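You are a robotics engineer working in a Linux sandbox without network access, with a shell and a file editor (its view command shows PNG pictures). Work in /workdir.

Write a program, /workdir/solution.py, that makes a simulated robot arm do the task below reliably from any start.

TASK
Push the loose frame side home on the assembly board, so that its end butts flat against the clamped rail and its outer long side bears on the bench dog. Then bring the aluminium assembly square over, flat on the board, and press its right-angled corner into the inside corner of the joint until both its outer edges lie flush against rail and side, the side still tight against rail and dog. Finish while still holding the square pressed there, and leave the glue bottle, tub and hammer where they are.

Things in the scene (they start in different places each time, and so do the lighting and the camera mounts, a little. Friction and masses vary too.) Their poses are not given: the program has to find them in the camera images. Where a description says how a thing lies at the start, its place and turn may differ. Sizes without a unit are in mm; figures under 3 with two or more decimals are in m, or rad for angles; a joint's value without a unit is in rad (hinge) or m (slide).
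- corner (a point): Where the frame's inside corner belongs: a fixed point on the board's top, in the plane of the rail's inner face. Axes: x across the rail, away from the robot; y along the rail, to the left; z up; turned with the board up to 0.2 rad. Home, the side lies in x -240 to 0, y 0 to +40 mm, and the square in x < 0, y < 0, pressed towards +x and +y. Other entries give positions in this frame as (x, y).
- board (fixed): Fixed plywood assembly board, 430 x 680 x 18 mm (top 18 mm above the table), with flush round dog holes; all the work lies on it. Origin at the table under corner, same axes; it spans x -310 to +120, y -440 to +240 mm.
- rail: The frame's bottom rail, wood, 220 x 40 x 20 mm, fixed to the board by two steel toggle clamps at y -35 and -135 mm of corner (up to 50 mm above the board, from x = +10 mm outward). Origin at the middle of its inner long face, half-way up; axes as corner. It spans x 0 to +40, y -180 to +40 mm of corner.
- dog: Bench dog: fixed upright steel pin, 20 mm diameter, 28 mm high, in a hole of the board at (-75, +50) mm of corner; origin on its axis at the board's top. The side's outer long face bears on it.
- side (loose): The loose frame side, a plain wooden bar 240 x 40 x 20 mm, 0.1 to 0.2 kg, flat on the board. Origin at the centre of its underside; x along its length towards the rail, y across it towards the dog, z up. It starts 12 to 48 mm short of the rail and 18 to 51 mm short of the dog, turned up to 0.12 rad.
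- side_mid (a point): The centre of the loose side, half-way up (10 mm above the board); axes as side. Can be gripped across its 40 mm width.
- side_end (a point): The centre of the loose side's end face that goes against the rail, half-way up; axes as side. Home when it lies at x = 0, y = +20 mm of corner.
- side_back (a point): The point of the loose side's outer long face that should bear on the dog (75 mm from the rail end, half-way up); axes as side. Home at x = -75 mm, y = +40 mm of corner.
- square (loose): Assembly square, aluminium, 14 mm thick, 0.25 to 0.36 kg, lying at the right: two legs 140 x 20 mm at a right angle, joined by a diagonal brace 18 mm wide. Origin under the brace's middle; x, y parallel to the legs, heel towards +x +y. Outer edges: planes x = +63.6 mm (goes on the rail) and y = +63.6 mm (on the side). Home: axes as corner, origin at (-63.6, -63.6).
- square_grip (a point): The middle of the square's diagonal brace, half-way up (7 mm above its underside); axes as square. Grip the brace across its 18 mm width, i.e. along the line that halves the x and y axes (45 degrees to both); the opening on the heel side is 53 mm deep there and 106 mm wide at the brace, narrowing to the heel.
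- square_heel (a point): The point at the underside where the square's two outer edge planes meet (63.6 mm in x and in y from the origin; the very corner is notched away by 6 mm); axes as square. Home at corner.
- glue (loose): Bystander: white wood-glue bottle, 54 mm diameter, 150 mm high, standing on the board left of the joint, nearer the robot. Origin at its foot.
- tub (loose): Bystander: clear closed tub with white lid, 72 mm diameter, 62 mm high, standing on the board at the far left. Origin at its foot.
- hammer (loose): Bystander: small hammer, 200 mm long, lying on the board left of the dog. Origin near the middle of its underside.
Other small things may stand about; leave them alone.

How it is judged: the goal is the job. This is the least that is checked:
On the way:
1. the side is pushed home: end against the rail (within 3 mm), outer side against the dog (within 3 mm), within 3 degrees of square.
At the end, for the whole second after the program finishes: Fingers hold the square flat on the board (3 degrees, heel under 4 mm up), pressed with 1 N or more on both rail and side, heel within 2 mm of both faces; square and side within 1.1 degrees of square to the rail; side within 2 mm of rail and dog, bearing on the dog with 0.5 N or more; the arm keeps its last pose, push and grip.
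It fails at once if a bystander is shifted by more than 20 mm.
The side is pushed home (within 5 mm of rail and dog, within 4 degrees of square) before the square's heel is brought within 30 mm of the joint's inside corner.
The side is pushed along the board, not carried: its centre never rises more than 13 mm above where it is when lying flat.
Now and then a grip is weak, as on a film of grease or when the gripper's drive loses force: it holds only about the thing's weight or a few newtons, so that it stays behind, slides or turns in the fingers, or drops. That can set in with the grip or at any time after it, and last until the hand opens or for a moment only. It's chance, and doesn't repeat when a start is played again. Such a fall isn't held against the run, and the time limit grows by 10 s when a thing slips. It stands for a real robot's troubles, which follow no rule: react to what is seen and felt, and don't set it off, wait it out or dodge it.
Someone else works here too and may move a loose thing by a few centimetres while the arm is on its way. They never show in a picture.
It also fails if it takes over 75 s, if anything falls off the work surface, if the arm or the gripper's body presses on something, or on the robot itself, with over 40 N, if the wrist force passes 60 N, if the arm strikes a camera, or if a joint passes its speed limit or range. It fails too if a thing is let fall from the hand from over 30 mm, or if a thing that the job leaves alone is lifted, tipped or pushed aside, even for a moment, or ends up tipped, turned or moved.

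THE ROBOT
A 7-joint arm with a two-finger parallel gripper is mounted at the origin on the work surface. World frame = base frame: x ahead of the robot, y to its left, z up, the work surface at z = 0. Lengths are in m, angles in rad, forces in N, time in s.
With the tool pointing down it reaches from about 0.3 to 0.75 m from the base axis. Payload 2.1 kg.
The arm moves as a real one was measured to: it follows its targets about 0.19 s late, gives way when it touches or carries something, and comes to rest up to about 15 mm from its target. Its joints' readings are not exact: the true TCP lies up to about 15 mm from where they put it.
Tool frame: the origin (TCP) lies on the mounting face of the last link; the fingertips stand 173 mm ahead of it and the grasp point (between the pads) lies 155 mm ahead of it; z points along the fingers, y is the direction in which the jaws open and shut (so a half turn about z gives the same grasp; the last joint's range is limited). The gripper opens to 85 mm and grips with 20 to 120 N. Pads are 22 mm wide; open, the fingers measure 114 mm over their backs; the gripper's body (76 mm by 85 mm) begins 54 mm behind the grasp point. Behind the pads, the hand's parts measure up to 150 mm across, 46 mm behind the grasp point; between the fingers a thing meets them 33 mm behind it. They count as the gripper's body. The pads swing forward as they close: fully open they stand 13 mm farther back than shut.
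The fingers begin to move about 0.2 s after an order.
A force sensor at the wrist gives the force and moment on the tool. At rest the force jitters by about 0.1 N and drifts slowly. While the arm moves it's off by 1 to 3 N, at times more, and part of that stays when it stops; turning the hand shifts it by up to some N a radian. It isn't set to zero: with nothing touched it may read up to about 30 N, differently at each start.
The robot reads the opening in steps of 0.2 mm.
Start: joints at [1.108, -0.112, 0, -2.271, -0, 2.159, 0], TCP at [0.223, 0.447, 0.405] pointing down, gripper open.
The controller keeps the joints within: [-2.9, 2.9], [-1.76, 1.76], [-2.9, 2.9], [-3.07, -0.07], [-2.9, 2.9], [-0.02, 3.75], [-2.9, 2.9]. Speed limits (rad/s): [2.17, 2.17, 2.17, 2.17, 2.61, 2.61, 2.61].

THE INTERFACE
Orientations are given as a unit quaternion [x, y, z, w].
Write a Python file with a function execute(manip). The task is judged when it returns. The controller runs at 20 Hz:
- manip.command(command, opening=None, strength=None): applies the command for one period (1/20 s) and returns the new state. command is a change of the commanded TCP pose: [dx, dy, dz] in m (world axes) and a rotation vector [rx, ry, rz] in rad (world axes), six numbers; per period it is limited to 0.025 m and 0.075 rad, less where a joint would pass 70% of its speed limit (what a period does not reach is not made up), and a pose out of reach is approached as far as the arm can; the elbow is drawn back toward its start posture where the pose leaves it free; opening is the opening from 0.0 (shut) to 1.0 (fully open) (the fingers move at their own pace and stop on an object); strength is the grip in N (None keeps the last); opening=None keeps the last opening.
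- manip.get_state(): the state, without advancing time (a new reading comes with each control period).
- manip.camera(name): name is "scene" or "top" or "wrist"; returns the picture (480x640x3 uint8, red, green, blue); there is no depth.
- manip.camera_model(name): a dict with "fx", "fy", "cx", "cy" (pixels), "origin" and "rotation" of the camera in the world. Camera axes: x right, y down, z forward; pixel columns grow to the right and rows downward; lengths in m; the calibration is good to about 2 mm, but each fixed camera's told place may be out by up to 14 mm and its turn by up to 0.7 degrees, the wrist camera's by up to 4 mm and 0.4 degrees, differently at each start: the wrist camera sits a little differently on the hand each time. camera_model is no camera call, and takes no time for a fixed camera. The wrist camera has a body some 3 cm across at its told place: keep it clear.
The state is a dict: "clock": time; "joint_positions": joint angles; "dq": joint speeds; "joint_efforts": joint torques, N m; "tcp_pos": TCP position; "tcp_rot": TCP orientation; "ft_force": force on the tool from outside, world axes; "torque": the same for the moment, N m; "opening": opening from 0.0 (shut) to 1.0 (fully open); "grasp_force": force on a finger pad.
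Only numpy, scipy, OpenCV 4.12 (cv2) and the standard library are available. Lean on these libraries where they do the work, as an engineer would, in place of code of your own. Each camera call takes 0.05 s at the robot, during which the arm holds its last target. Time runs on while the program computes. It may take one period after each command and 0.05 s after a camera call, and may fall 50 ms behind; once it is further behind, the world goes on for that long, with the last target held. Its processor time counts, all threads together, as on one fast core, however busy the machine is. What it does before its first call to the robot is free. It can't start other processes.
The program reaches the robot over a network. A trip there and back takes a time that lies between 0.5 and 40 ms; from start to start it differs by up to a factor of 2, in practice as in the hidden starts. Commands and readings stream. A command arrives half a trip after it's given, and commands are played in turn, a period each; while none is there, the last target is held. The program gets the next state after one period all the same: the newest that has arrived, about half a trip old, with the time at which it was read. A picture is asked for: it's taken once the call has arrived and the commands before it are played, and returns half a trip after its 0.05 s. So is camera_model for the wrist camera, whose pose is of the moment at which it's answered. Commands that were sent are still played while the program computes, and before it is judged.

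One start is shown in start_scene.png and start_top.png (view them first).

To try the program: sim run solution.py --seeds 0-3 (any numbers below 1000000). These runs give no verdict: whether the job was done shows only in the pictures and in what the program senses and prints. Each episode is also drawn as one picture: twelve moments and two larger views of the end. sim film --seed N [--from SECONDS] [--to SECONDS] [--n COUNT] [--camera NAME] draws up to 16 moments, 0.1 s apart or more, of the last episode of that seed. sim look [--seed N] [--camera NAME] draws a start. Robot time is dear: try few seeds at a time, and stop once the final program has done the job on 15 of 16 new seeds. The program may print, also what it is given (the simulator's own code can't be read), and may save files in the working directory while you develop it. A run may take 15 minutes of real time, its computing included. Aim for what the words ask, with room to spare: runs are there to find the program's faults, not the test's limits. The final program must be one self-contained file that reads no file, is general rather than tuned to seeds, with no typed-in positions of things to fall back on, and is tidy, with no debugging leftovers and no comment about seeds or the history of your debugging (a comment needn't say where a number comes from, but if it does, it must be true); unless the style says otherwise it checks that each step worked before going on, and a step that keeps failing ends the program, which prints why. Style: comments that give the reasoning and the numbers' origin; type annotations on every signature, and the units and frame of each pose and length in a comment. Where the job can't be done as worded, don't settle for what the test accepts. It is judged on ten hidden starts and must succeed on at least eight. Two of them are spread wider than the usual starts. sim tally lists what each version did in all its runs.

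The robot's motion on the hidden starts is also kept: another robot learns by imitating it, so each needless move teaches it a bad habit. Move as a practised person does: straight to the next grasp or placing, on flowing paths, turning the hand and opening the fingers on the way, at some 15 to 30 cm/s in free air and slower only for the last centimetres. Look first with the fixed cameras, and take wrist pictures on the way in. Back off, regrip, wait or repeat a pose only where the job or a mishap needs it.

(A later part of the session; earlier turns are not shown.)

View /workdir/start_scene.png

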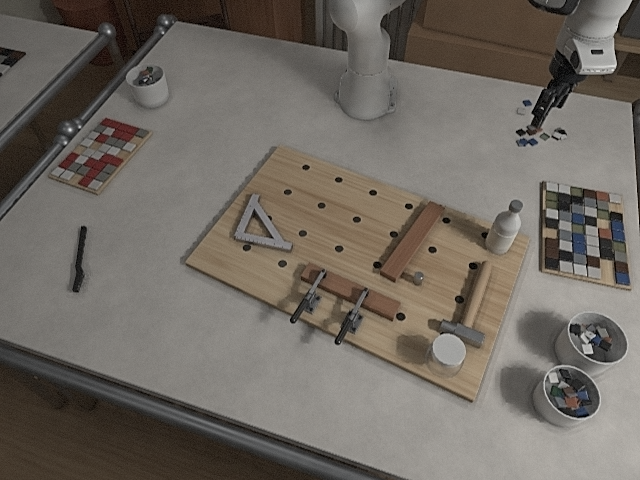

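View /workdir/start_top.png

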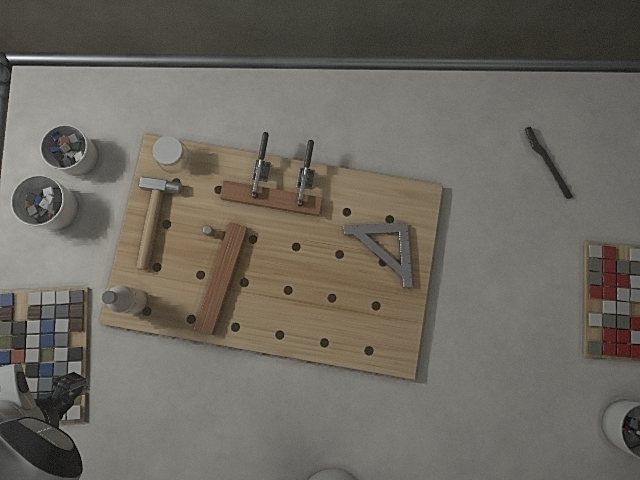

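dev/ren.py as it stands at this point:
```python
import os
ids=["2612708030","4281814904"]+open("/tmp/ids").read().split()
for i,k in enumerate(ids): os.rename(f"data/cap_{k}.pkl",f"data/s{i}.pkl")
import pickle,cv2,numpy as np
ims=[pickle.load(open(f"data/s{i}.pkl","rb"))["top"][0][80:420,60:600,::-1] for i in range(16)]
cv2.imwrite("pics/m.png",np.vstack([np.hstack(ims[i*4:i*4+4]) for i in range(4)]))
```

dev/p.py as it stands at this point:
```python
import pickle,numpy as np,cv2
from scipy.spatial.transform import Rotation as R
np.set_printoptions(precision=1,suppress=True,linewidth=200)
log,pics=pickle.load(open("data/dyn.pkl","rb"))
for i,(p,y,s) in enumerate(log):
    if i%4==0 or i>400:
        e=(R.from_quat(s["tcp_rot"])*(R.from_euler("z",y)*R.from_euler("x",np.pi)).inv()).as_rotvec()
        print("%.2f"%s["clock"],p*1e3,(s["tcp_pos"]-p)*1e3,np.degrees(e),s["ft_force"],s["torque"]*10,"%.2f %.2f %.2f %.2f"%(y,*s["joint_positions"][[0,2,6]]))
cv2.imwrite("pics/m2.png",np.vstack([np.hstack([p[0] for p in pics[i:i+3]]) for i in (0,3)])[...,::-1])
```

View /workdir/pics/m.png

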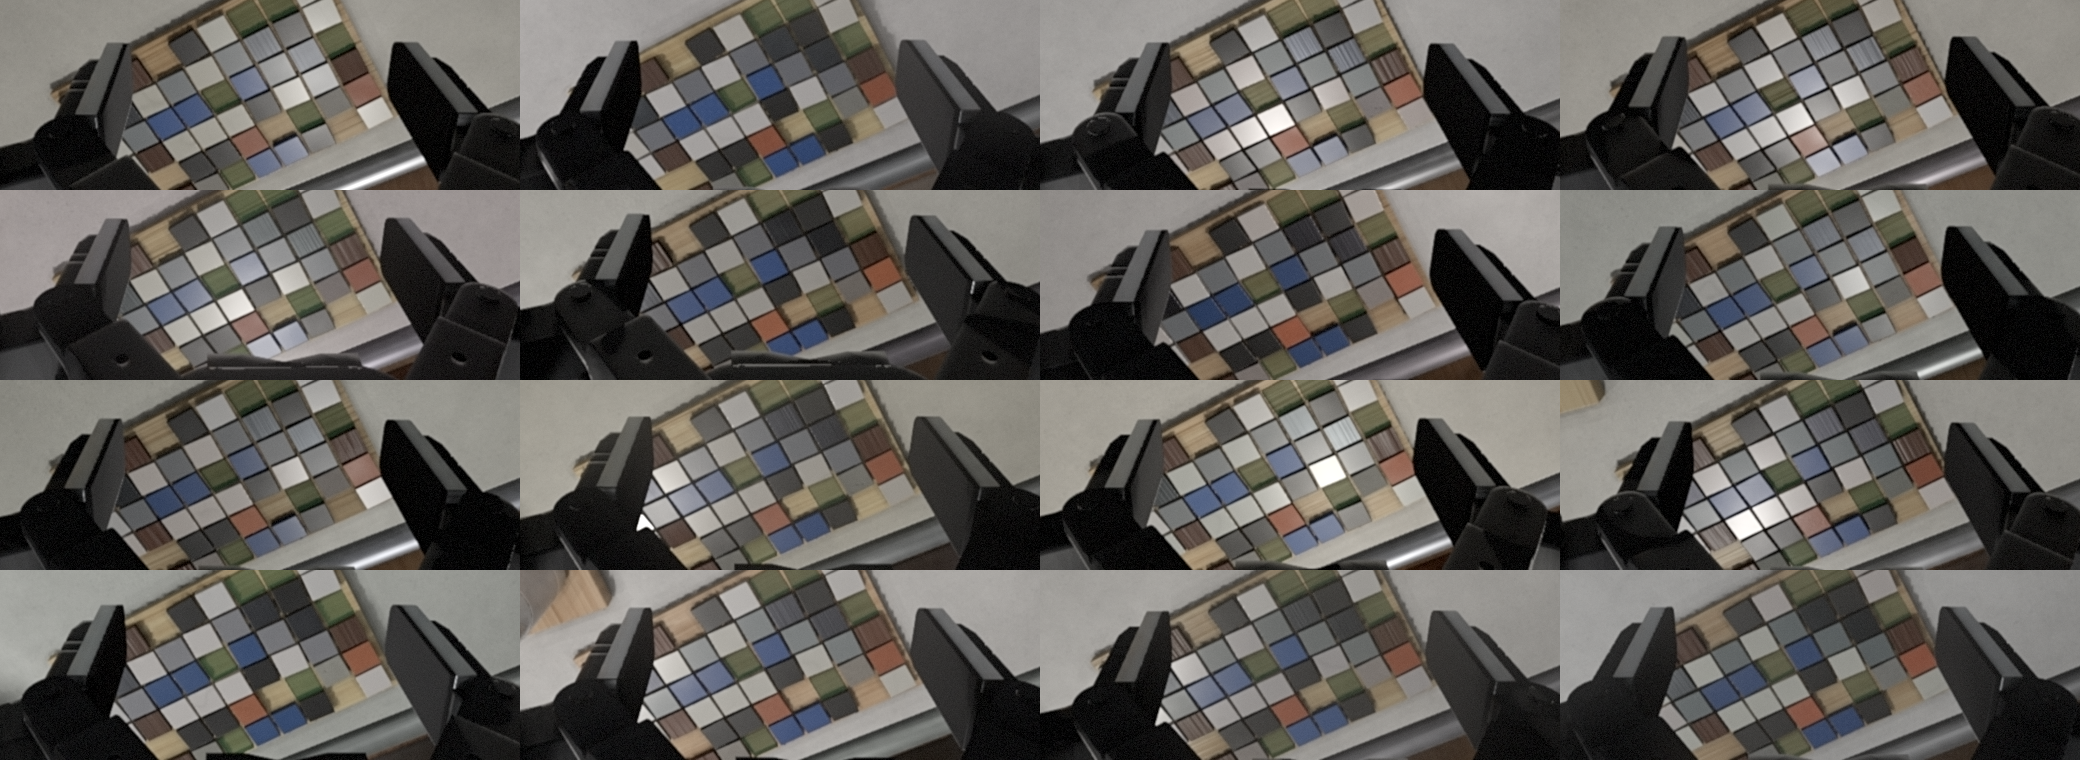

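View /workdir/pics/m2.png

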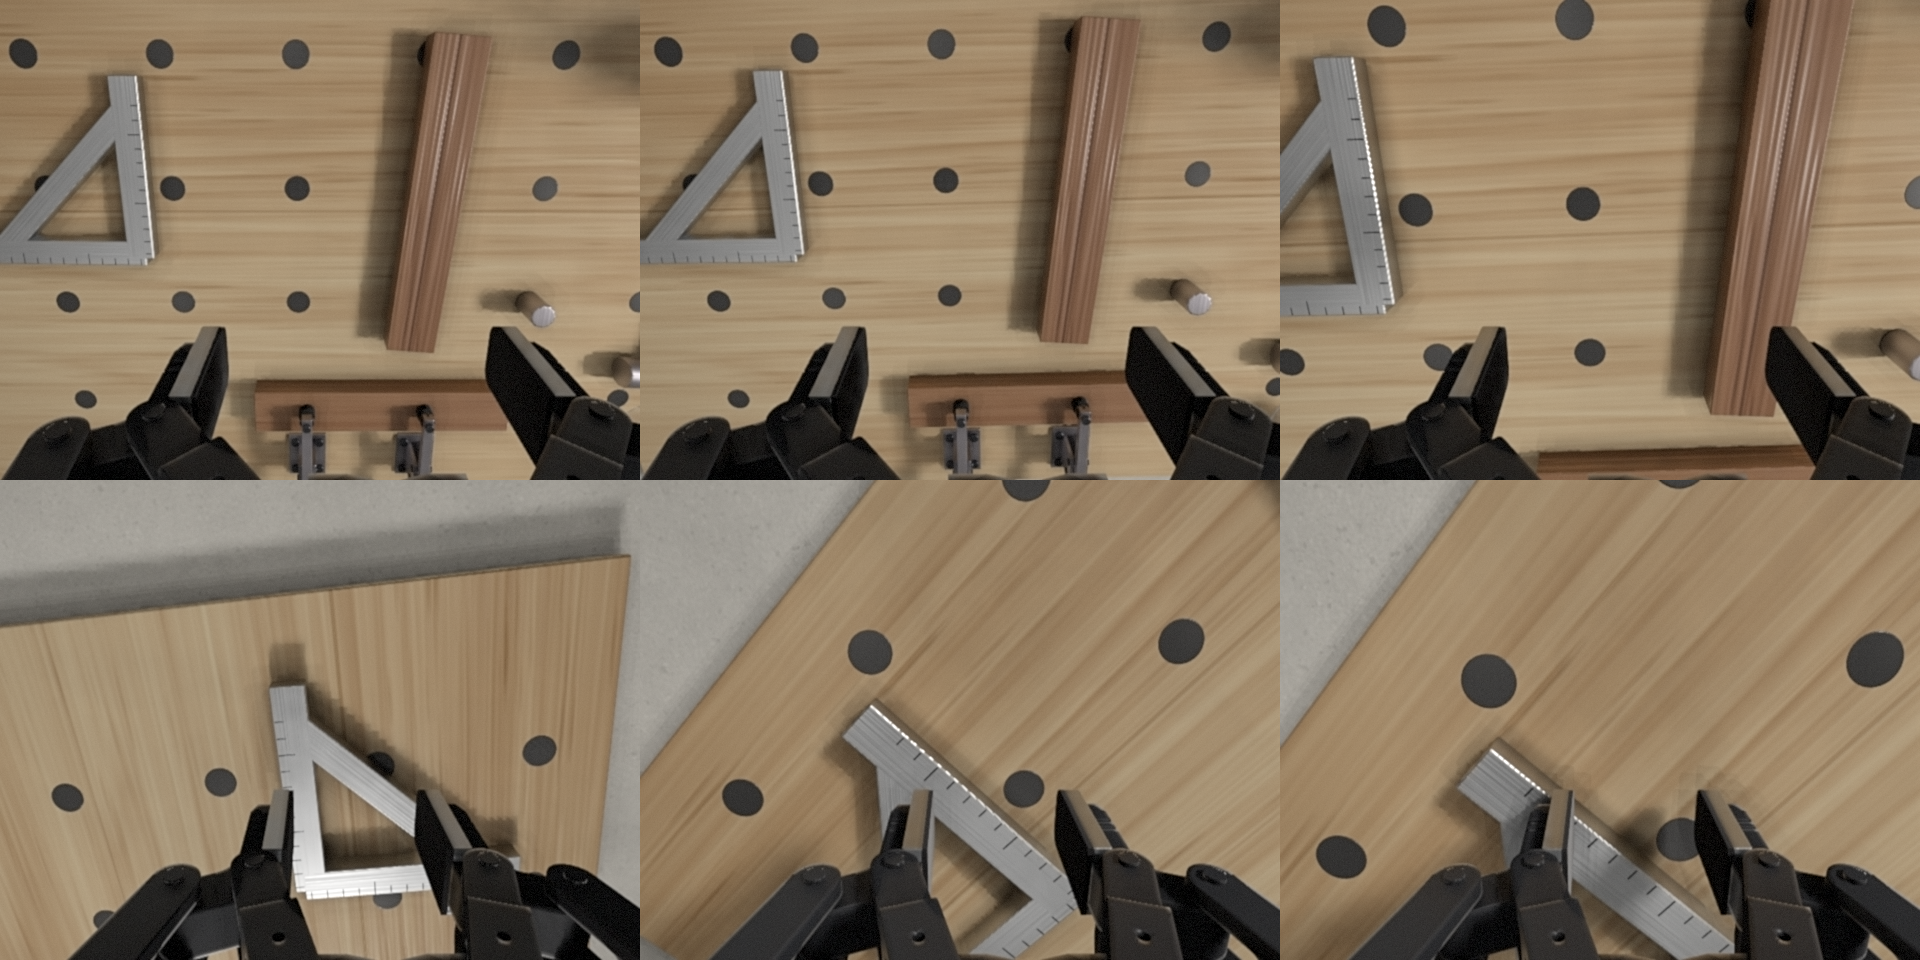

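```bash
cd /workdir; cat > dev/a_vision.py <<'E'
"""Push the frame side home, then slide the assembly square into the joint and hold it pressed.

The board's dog holes serve as a calibration target: every picture is registered to them, so the
things are measured in the board's frame whatever the errors of the camera mounts, and each wrist
picture also tells where the board lies for the arm's own inexact readings. Both things are gripped
and slid along the board; the last millimetres are closed by force.

Units: m, rad, N, s. Frames:
  world  the robot's base frame, as the robot reports it.
  board  the task's frame "corner": origin at the joint's inside corner on the board's top,
         x across the rail, y along it, z up.
  tool   origin at the TCP, z along the fingers, y along the jaws' travel.
A "place" is (x, y, yaw) of a thing's own frame in the board frame. A "hand pose" is
(x, y, z, yaw) of the point between the fingertips in the board frame, fingers pointing straight
down, yaw being the heading of the tool's x axis.
"""
from __future__ import annotations

from dataclasses import dataclass
from typing import Any, Callable

import cv2
import numpy as np
from scipy.optimize import least_squares
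from scipy.spatial.transform import Rotation

Array = np.ndarray

# Worker threads would only add to the processor time that is charged to the program.
cv2.setNumThreads(1)

# ------------------------------------------------------------------------------------------------
# Geometry. Sizes are the task description's unless said otherwise.
# ------------------------------------------------------------------------------------------------

# Boxes are (x min, x max, y min, y max) in m, board frame.
BOARD_BOX = (-0.310, 0.120, -0.440, 0.240)
RAIL_BOX = (0.0, 0.040, -0.180, 0.040)
CLAMPS_BOX = (0.010, 0.160, -0.155, -0.015)  # both clamps with their handles, read off the pictures
SIDE_HOME_BOX = (-0.240, 0.0, 0.0, 0.040)
BOARD_TOP = 0.018  # m above the table
DOG = np.array([-0.075, 0.050])  # m, board frame
DOG_RADIUS = 0.010  # m

# The holes, measured in the pictures: a square grid that has the dog on one of its nodes.
HOLE_PITCH = 0.096  # m
HOLE_RADIUS = 0.0095  # m
HOLES = np.array([DOG + HOLE_PITCH * np.array([i, j])  # m, board frame
                  for i in range(-2, 2) for j in range(-4, 2) if (i, j) != (0, 0)])


class Failure(Exception):
    """The job cannot go on; the message says why."""


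def wrap(angle: float) -> float:
    """The same angle within -pi..pi (rad)."""
    return (angle + np.pi) % (2 * np.pi) - np.pi


def turned(points: Array, yaw: float | Array) -> Array:
    """Plane points (..., 2) turned about the origin by yaw (rad, broadcast against them)."""
    cos, sin = np.cos(yaw), np.sin(yaw)
    x, y = points[..., 0], points[..., 1]
    return np.stack([cos * x - sin * y, sin * x + cos * y], axis=-1)


def placed(points: Array, place: Array) -> Array:
    """Points (..., 2) of a thing's own frame in the board frame (m)."""
    return turned(points, place[..., 2]) + place[..., :2]


def at_height(points: Array, z: float | Array) -> Array:
    """Plane points (..., 2) as points in space at height z (m)."""
    return np.concatenate([points, np.broadcast_to(z, points.shape[:-1])[..., None]], axis=-1)


@dataclass(frozen=True)
class Frame:
    """A rigid transform: axes (3 x 3, as columns) and origin (m) of one frame in another."""
    axes: Array
    origin: Array

    @staticmethod
    def of(quaternion: Array, origin: Array) -> Frame:
        return Frame(Rotation.from_quat(quaternion).as_matrix(), np.array(origin, float))

    def __matmul__(self, other: Frame) -> Frame:
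        return Frame(self.axes @ other.axes, self.axes @ other.origin + self.origin)

    def inverse(self) -> Frame:
        return Frame(self.axes.T, -self.axes.T @ self.origin)

    def heading(self) -> float:
        """Yaw of the x axis (rad)."""
        return float(np.arctan2(self.axes[1, 0], self.axes[0, 0]))


def level_frame(x: float, y: float, yaw: float) -> Frame:
    """The board frame in the world, for a corner at (x, y) (m) and a turn of yaw (rad)."""
    return Frame(Rotation.from_euler("z", yaw).as_matrix(), np.array([x, y, BOARD_TOP]))


def redness(image: Array, wood: Array) -> Array:
    """About +1 on the red-brown side, -1 on the board (RGB colour wood), in sun or shade."""
    # The offset of 8 grey levels keeps the noise of nearly black pixels out of the ratio.
    ratio = np.log((image[..., 0] + 8) / (image[..., 1] * (wood[0] / wood[1]) + 8))
    return np.clip(ratio / 0.08 - 1, -1, 1.5)


def greyness(image: Array, wood: Array) -> Array:
    """About +1 on aluminium, -1 on the board (RGB colour wood) and on anything dark."""
    excess_blue = image[..., 2] - image[..., 0] * (wood[2] / wood[0])
    return np.clip(excess_blue / (0.18 * wood[0]) - 1, -1, 1.5)


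class Thing:
    """A flat loose thing: a prism of known outline that stands out from the board by its colour."""

    def __init__(self, name: str, loops: list[list[tuple[float, float]]], height: float,
                 home: tuple[float, float, float], colour: Callable[[Array, Array], Array],
                 walls_match: bool) -> None:
        """loops: outline in mm, own frame, material on the left. height in m; home is a place.

        walls_match says whether the upright faces have the top's colour (wood), or mirror the
        board (metal): that decides whether the colour ends at their lower or their upper edge.
        """
        self.name, self.height, self.home = name, height, np.array(home)
        self.colour, self.walls_match = colour, walls_match
        self.loops = [np.array(loop) / 1000 for loop in loops]  # m, own frame
        points, normals = [], []
        for loop in self.loops:
            for start, end in zip(loop, np.roll(loop, -1, axis=0)):
                length = np.linalg.norm(end - start)
                along = (end - start) / length
                # A sample about every 4 mm, keeping 4 mm from the corners, which blur rounds off.
                for distance in np.linspace(0.004, length - 0.004, int(length / 0.004) - 1):
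                    points.append(start + distance * along)
                    normals.append([along[1], -along[0]])
        self.rim, self.normals = np.array(points), np.array(normals)  # m, outward; own frame
        self.radius = float(np.linalg.norm(self.loops[0], axis=1).max())  # m


SIDE = Thing("side", [[(120, 20), (-120, 20), (-120, -20), (120, -20)]],
             0.020, (-0.120, 0.020, 0.0), redness, walls_match=True)
# The 18 mm brace has its edges on x + y = +-12.7 mm; the notch at the heel is left out.
SQUARE = Thing("square", [[(63.6, 63.6), (-76.4, 63.6), (-76.4, 43.6), (-56.3, 43.6),
                           (43.6, -56.3), (43.6, -76.4), (63.6, -76.4)],
                          [(43.6, 43.6), (43.6, -30.9), (-30.9, 43.6)]],
               0.014, (-0.0636, -0.0636, 0.0), greyness, walls_match=False)

# ------------------------------------------------------------------------------------------------
# Seeing
# ------------------------------------------------------------------------------------------------

WRIST_CLEAR_ROWS = 295  # rows of the wrist picture above the fingertips, read off the pictures


class View:
    """One picture and the camera's pose in the frame that it is measured in, usually the board's."""

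    def __init__(self, image: Array, model: dict[str, Any], pose: Frame) -> None:
        self.image = cv2.GaussianBlur(image.astype(np.float32), (0, 0), 0.8)  # against pixel noise
        self.lens = np.array([[model["fx"], 0, model["cx"]], [0, model["fy"], model["cy"]], [0, 0, 1]])
        self.pose = pose

    def project(self, points: Array, pose: Frame | None = None) -> Array:
        """Pixels (..., 2) of points (..., 3) (m), seen from pose or else from the view's own."""
        pose = pose or self.pose
        rays = (points - pose.origin) @ pose.axes @ self.lens.T
        return rays[..., :2] / np.maximum(rays[..., 2:], 1e-3)

    def sample(self, points: Array) -> tuple[Array, Array]:
        """Colours (n, m, 3) at points (n, m, 3) (m), and which of them are in the picture."""
        pixels = self.project(points).astype(np.float32)
        inside = ((pixels >= 1) & (pixels <= np.array(self.image.shape[1::-1]) - 2)).all(axis=-1)
        return cv2.remap(self.image, pixels, None, cv2.INTER_LINEAR), inside

    def plan(self, box: tuple[float, ...], z: float, cell: float) -> tuple[Array, Array]:
        """The plane at height z from above, and which cells are in the picture.

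        Cell [row, column] lies at (box x min + column * cell, box y min + row * cell), all in m.
        """
        size = (int((box[1] - box[0]) / cell) + 1, int((box[3] - box[2]) / cell) + 1)
        grid = np.column_stack([[cell, 0, 0], [0, cell, 0], [box[0], box[2], z] - self.pose.origin])
        homography = self.lens @ self.pose.axes.T @ grid
        flags = cv2.INTER_LINEAR | cv2.WARP_INVERSE_MAP
        inside = cv2.warpPerspective(np.ones(self.image.shape[:2], np.float32), homography, size, flags=flags)
        return cv2.warpPerspective(self.image, homography, size, flags=flags), inside > 0.99

    def wood(self) -> Array:
        """The board's colour (RGB) in this picture: the median, as it is mostly bare."""
        plan, inside = self.plan(BOARD_BOX, 0.0, 0.006)
        return np.median(plan[inside], axis=0) if inside.any() else np.ones(3)

    def find_holes(self) -> Array:
        """Centres (n, 2) (m) of the unhidden holes, as they lie for the view's present pose."""
        cell = 0.0015  # m
        plan, inside = self.plan(BOARD_BOX, 0.0, cell)
        # A hole is colourless even where it shines; some plain red is kept for its sharper edge.
        warmth = plan[..., 0] - 0.8 * plan[..., 2]
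        offsets = np.arange(-9, 10) * cell
        disc = np.clip((np.hypot(*np.meshgrid(offsets, offsets)) - HOLE_RADIUS) / (2 * cell), -0.5, 0.5)
        match = cv2.matchTemplate(warmth, disc.astype(np.float32), cv2.TM_CCOEFF_NORMED)
        whole = cv2.erode(inside.astype(np.uint8), np.ones((19, 19)))[9:-9, 9:-9] > 0
        peaks = (match == cv2.dilate(match, np.ones((9, 9)))) & (match > 0.85) & whole
        centres = []
        for row, column in np.argwhere(peaks[1:-1, 1:-1]) + 1:
            lines = (match[row, column - 1:column + 2], match[row - 1:row + 2, column])
            vertex = [(a - c) / (2 * (a - 2 * b + c) - 1e-9) for a, b, c in lines]  # of a parabola
            centres.append((np.array([column, row]) + vertex + 9) * cell + BOARD_BOX[::2])
        return np.array(centres).reshape(-1, 2)

    def register(self, shift_doubt: float, turn_doubt: float) -> int:
        """Correct the pose so that the holes fall on their grid; returns how many did.

        The doubts (m, rad) say how far the given pose may be off, and hold what a few holes leave
        open. The pose stays as it is when fewer than two holes agree.
        """
        found = self.find_holes()
        if len(found) < 2:
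            return 0
        # True holes are all off their nodes by much the same shift; stray spots are not.
        nodes = HOLES[np.linalg.norm(found[:, None] - HOLES, axis=-1).argmin(axis=1)]
        shifts = found - nodes
        agree = np.linalg.norm(shifts[:, None] - shifts, axis=-1) < 0.012
        keep = agree[agree.sum(axis=1).argmax()]
        if keep.sum() < 2:
            return 0
        pixels, nodes = self.project(at_height(found[keep], 0.0)), at_height(nodes[keep], 0.0)

        def corrected(change: Array) -> Frame:
            return Frame(cv2.Rodrigues(change[3:] * turn_doubt)[0] @ self.pose.axes,
                         self.pose.origin + change[:3] * shift_doubt)

        def misfit(change: Array) -> Array:
            return np.concatenate([(self.project(nodes, corrected(change)) - pixels).ravel() / 0.5, change])

        fit = least_squares(misfit, np.zeros(6), loss="soft_l1", f_scale=2.0, ftol=1e-3, max_nfev=20)
        good = int((np.linalg.norm(fit.fun[:-6].reshape(-1, 2), axis=1) < 5).sum())  # within 2.5 pixels
        if good < 2:
            return 0
        self.pose = corrected(fit.x)
        return good

    def search(self, thing: Thing, box: tuple[float, ...], yaws: Array) -> Array:
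        """The place, with its origin in box (m) and one of yaws (rad), that best fits the colours."""
        cell = 0.004  # m
        half = int(thing.radius / cell) + 4  # cells; the template's half width
        border = half * cell * np.array([-1, 1, -1, 1])
        plan, inside = self.plan(tuple(np.array(box) + border), thing.height, cell)
        colour = (np.minimum(thing.colour(plan, self.wood()), 1) * inside).astype(np.float32)
        best_score, best = -np.inf, np.zeros(3)
        for yaw in yaws:
            shape = np.zeros((2 * half + 1, 2 * half + 1), np.uint8)
            loops = [np.round((turned(loop, yaw) / cell + half) * 16).astype(np.int32) for loop in thing.loops]
            cv2.fillPoly(shape, loops, 1, shift=4)
            # The thing's colour counts for it inside the outline, and against it in a band around.
            template = 1.5 * shape - 0.5 * cv2.dilate(shape, np.ones((5, 5)))
            _, score, _, (column, row) = cv2.minMaxLoc(
                cv2.matchTemplate(colour, template.astype(np.float32), cv2.TM_CCORR))
            if score > best_score:
                best_score, best = score, np.array([box[0] + column * cell, box[2] + row * cell, yaw])
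        return best

    def refine(self, thing: Thing, place: Array) -> Array | None:
        """The place near the given one where the outline lies on colour edges, if there is one."""
        wood = self.wood()
        pixel = np.linalg.norm(self.pose.origin - at_height(place[:2], 0.0)) / self.lens[0, 0]  # m
        place = place.copy()
        for reach in (0.009, 0.005, 0.003):  # m to either side of the outline
            rim, normals = placed(thing.rim, place), turned(thing.normals, place[2])
            wall_seen = ((self.pose.origin[:2] - rim) * normals).sum(axis=1) > 0
            z = np.where(wall_seen & thing.walls_match, 0.0, thing.height)
            offsets = np.linspace(-1, 1, 41) * (reach + 2 * pixel)
            colours, inside = self.sample(at_height(rim[:, None] + offsets[:, None] * normals[:, None], z[:, None]))
            profile, seen = thing.colour(colours, wood), inside.all(axis=1)
            # The edge is where the colour falls most over 7 samples; the centroid of the fall's
            # upper half puts it between samples.
            fall = profile[:, :-6] - profile[:, 6:]
            strength = fall.max(axis=1)
            near_peak = np.abs(np.arange(fall.shape[1]) - fall.argmax(axis=1)[:, None]) <= 6
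            weight = np.maximum(fall - strength[:, None] / 2, 0) * near_peak + 1e-9
            error = weight @ offsets[3:-3] / weight.sum(axis=1)
            use = seen & (strength > 0.35)
            if use.sum() < 20:
                return None
            lever = rim - place[:2]
            slopes = np.column_stack([normals, lever[:, 0] * normals[:, 1] - lever[:, 1] * normals[:, 0]])
            change = np.zeros(3)
            for _ in range(5):
                # Cauchy weights drop false edges; the damping holds a direction that no edge shows.
                trust = use / (1 + ((error - slopes @ change) / (reach / 4)) ** 2)
                change = np.linalg.solve(slopes.T @ (slopes * trust[:, None]) + np.diag([0.2, 0.2, 1e-3]),
                                         slopes.T @ (trust * error))
            place += change
        on_edge = use & (np.abs(error - slopes @ change) < 0.001 + 0.5 * pixel)
        return place if on_edge.sum() > 0.5 * seen.sum() else None

    def locate(self, thing: Thing, last: Array | None = None) -> Array | None:
        """The thing's place: sought within 7 cm and 0.4 rad of its last place, else all over the board."""
        if last is not None:
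            box = (last[0] - 0.07, last[0] + 0.07, last[1] - 0.07, last[1] + 0.07)
            return self.refine(thing, self.search(thing, box, last[2] + np.linspace(-0.4, 0.4, 11)))
        if thing is SIDE:  # it lies on the robot's side of the rail, roughly across it
            return self.refine(thing, self.search(thing, (-0.28, -0.10, -0.36, 0.10), np.linspace(-0.8, 0.8, 21)))
        return self.refine(thing, self.search(thing, (-0.30, 0.11, -0.43, 0.0), np.arange(-np.pi, np.pi, 0.1)))


def find_board(view: View) -> Frame:
    """The board frame in the world to about a centimetre: the best board-sized patch of wood colour.

    The view's pose is in the world frame.
    """
    cell, box = 0.005, (0.0, 1.1, -0.8, 0.7)  # m; world frame, more than the arm can reach
    plan, inside = view.plan(box, BOARD_TOP, cell)
    warmth = np.clip(255 * (plan[..., 0] - plan[..., 2]) / (plan[..., 0] + 20), 0, 90).astype(np.uint8)
    threshold, _ = cv2.threshold(warmth[inside], 0, 1, cv2.THRESH_OTSU)
    wooden = (warmth > threshold).astype(np.float32)
    size = (round((BOARD_BOX[1] - BOARD_BOX[0]) / cell) | 1, round((BOARD_BOX[3] - BOARD_BOX[2]) / cell) | 1)
    middle = (wooden.shape[1] / 2, wooden.shape[0] / 2)
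    best_share, centre, best_yaw = 0.0, np.zeros(2), 0.0
    for yaw in np.arange(-0.45, 0.46, 0.015):  # twice the turn that the task allows the board
        straighten = cv2.getRotationMatrix2D(middle, np.degrees(yaw), 1.0)
        shares = cv2.blur(cv2.warpAffine(wooden, straighten, wooden.shape[::-1]), size)
        _, share, _, cell_at = cv2.minMaxLoc(shares)
        if share > best_share:
            best_share, best_yaw = share, yaw
            centre = cv2.invertAffineTransform(straighten) @ [*cell_at, 1] * cell + box[::2]
    if best_share < 0.7:
        raise Failure("the top camera shows no assembly board")
    corner = centre - turned(np.reshape(BOARD_BOX, (2, 2)).mean(axis=1), best_yaw)
    return level_frame(*corner, best_yaw)


def register_fixed(view: View, board: Frame) -> Array | None:
    """Move a fixed camera's view from the world frame to the board frame, by the holes.

    Returns (x, y, yaw) of the board frame in the world as this camera's told pose gives it.
    """
    told = view.pose
    view.pose = board.inverse() @ told
    # The second pass takes in the holes that the first one's rough pose put too far off.
    if view.register(0.015, 0.012) < 4 or view.register(0.015, 0.012) < 6:
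        return None
    seen = told @ view.pose.inverse()
    # The corner lies on the same ray, but at the known height of the board's top.
    ray = seen.origin - told.origin
    corner = told.origin + ray * (BOARD_TOP - told.origin[2]) / ray[2]
    return np.array([corner[0], corner[1], seen.heading()])
E
cat > dev/tv.py <<'E'
import sys,pickle,time; sys.path.insert(0,"dev")
from a_vision import *
np.set_printoptions(precision=1,suppress=True,linewidth=200)
U=np.array([1e3,1e3,57.3])
def f(p): return None if p is None else p*U
def draw(v,items):
    im=v.image.clip(0,255).astype("u1").copy()
    for t,p in items:
        if p is not None:
            for l in t.loops: cv2.polylines(im,[(v.project(at_height(placed(l,p),t.height))*16).astype("i4")],True,(0,255,0),1,cv2.LINE_AA,4)
    r=np.array([[0,-.18],[0,.04],[.04,.04],[.04,-.18]]); cv2.polylines(im,[(v.project(at_height(r,.02))*16).astype("i4")],True,(0,255,255),1,cv2.LINE_AA,4)
    for h in v.project(at_height(HOLES,0.)): cv2.circle(im,tuple(h.round().clip(-999,999).astype(int)),1,(255,0,0),-1)
    return im
if __name__=="__main__":
  for i in range(16):
    d=pickle.load(open(f"data/s{i}.pkl","rb"))
    t0=time.process_time()
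    vs=[View(*d[n],Frame.of(d[n][1]["rotation"],d[n][1]["origin"])) for n in("top","scene")]
    b=find_board(vs[0]); t1=time.process_time()
    e=register_fixed(vs[0],b); e2=register_fixed(vs[1],level_frame(*e)); t2=time.process_time()
    r=[[v.locate(t) for v in vs] for t in (SIDE,SQUARE)]; t3=time.process_time()
    print(i,f(e),f(e2-e),[v.register(.01,.01) for v in vs],"side",f(r[0][0]),f(r[0][1]),"sq",f(r[1][0]),f(r[1][1]),"R%.2f"%np.hypot(*placed(r[1][0][:2],e)),"%.2f %.2f %.2f"%(t1-t0,t2-t1,t3-t2))
    if i==3: b3=level_frame(*(e+e2)/2); r3=r
  log,pics=pickle.load(open("data/dyn.pkl","rb")); out=[]
  for im,m,a,b,c in pics:
    told=Frame.of(m["rotation"],m["origin"]); t0=time.process_time()
    v=View(im[:295],m,b3.inverse()@told); n=v.register(.01,.012); t1=time.process_time()
    B=told@v.pose.inverse()
    s=v.locate(SIDE,r3[0][0]); t2=time.process_time();q=v.locate(SQUARE,r3[1][0])
    print(n,B.origin*1e3,np.degrees(Rotation.from_matrix(B.axes).as_rotvec()),f(s),f(q),"%.3f %.3f"%(t1-t0,t2-t1))
    v.image=im.astype("f4"); out.append(draw(v,[(SIDE,s),(SQUARE,q)]))
  cv2.imwrite("pics/m.png",np.vstack([np.hstack(out[:3]),np.hstack(out[3:])])[...,::-1])
E
python3 dev/tv.py
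```

View /workdir/pics/m.png

```text
0 [683.1  30.  -11.7] [-24.8   0.1   0.2] [19, 15] side [-163.6  -99.1    3.6] None sq [ -76.6 -329.6  154.1] None R0.61 0.04 0.03 0.06
Traceback (most recent call last):
  File "/workdir/dev/tv.py", line 22, in <module>
    print(i,f(e),f(e2-e),[v.register(.01,.01) for v in vs],"side",f(r[0][0]),f(r[0][1]),"sq",f(r[1][0]),f(r[1][1]),"R%.2f"%np.hypot(*placed(r[1][0][:2],e)),"%.2f %.2f %.2f"%(t1-t0,t2-t1,t3-t2))
                                                                                                                                            ~~~~~~~^^^^
TypeError: 'NoneType' object is not subscriptable
```

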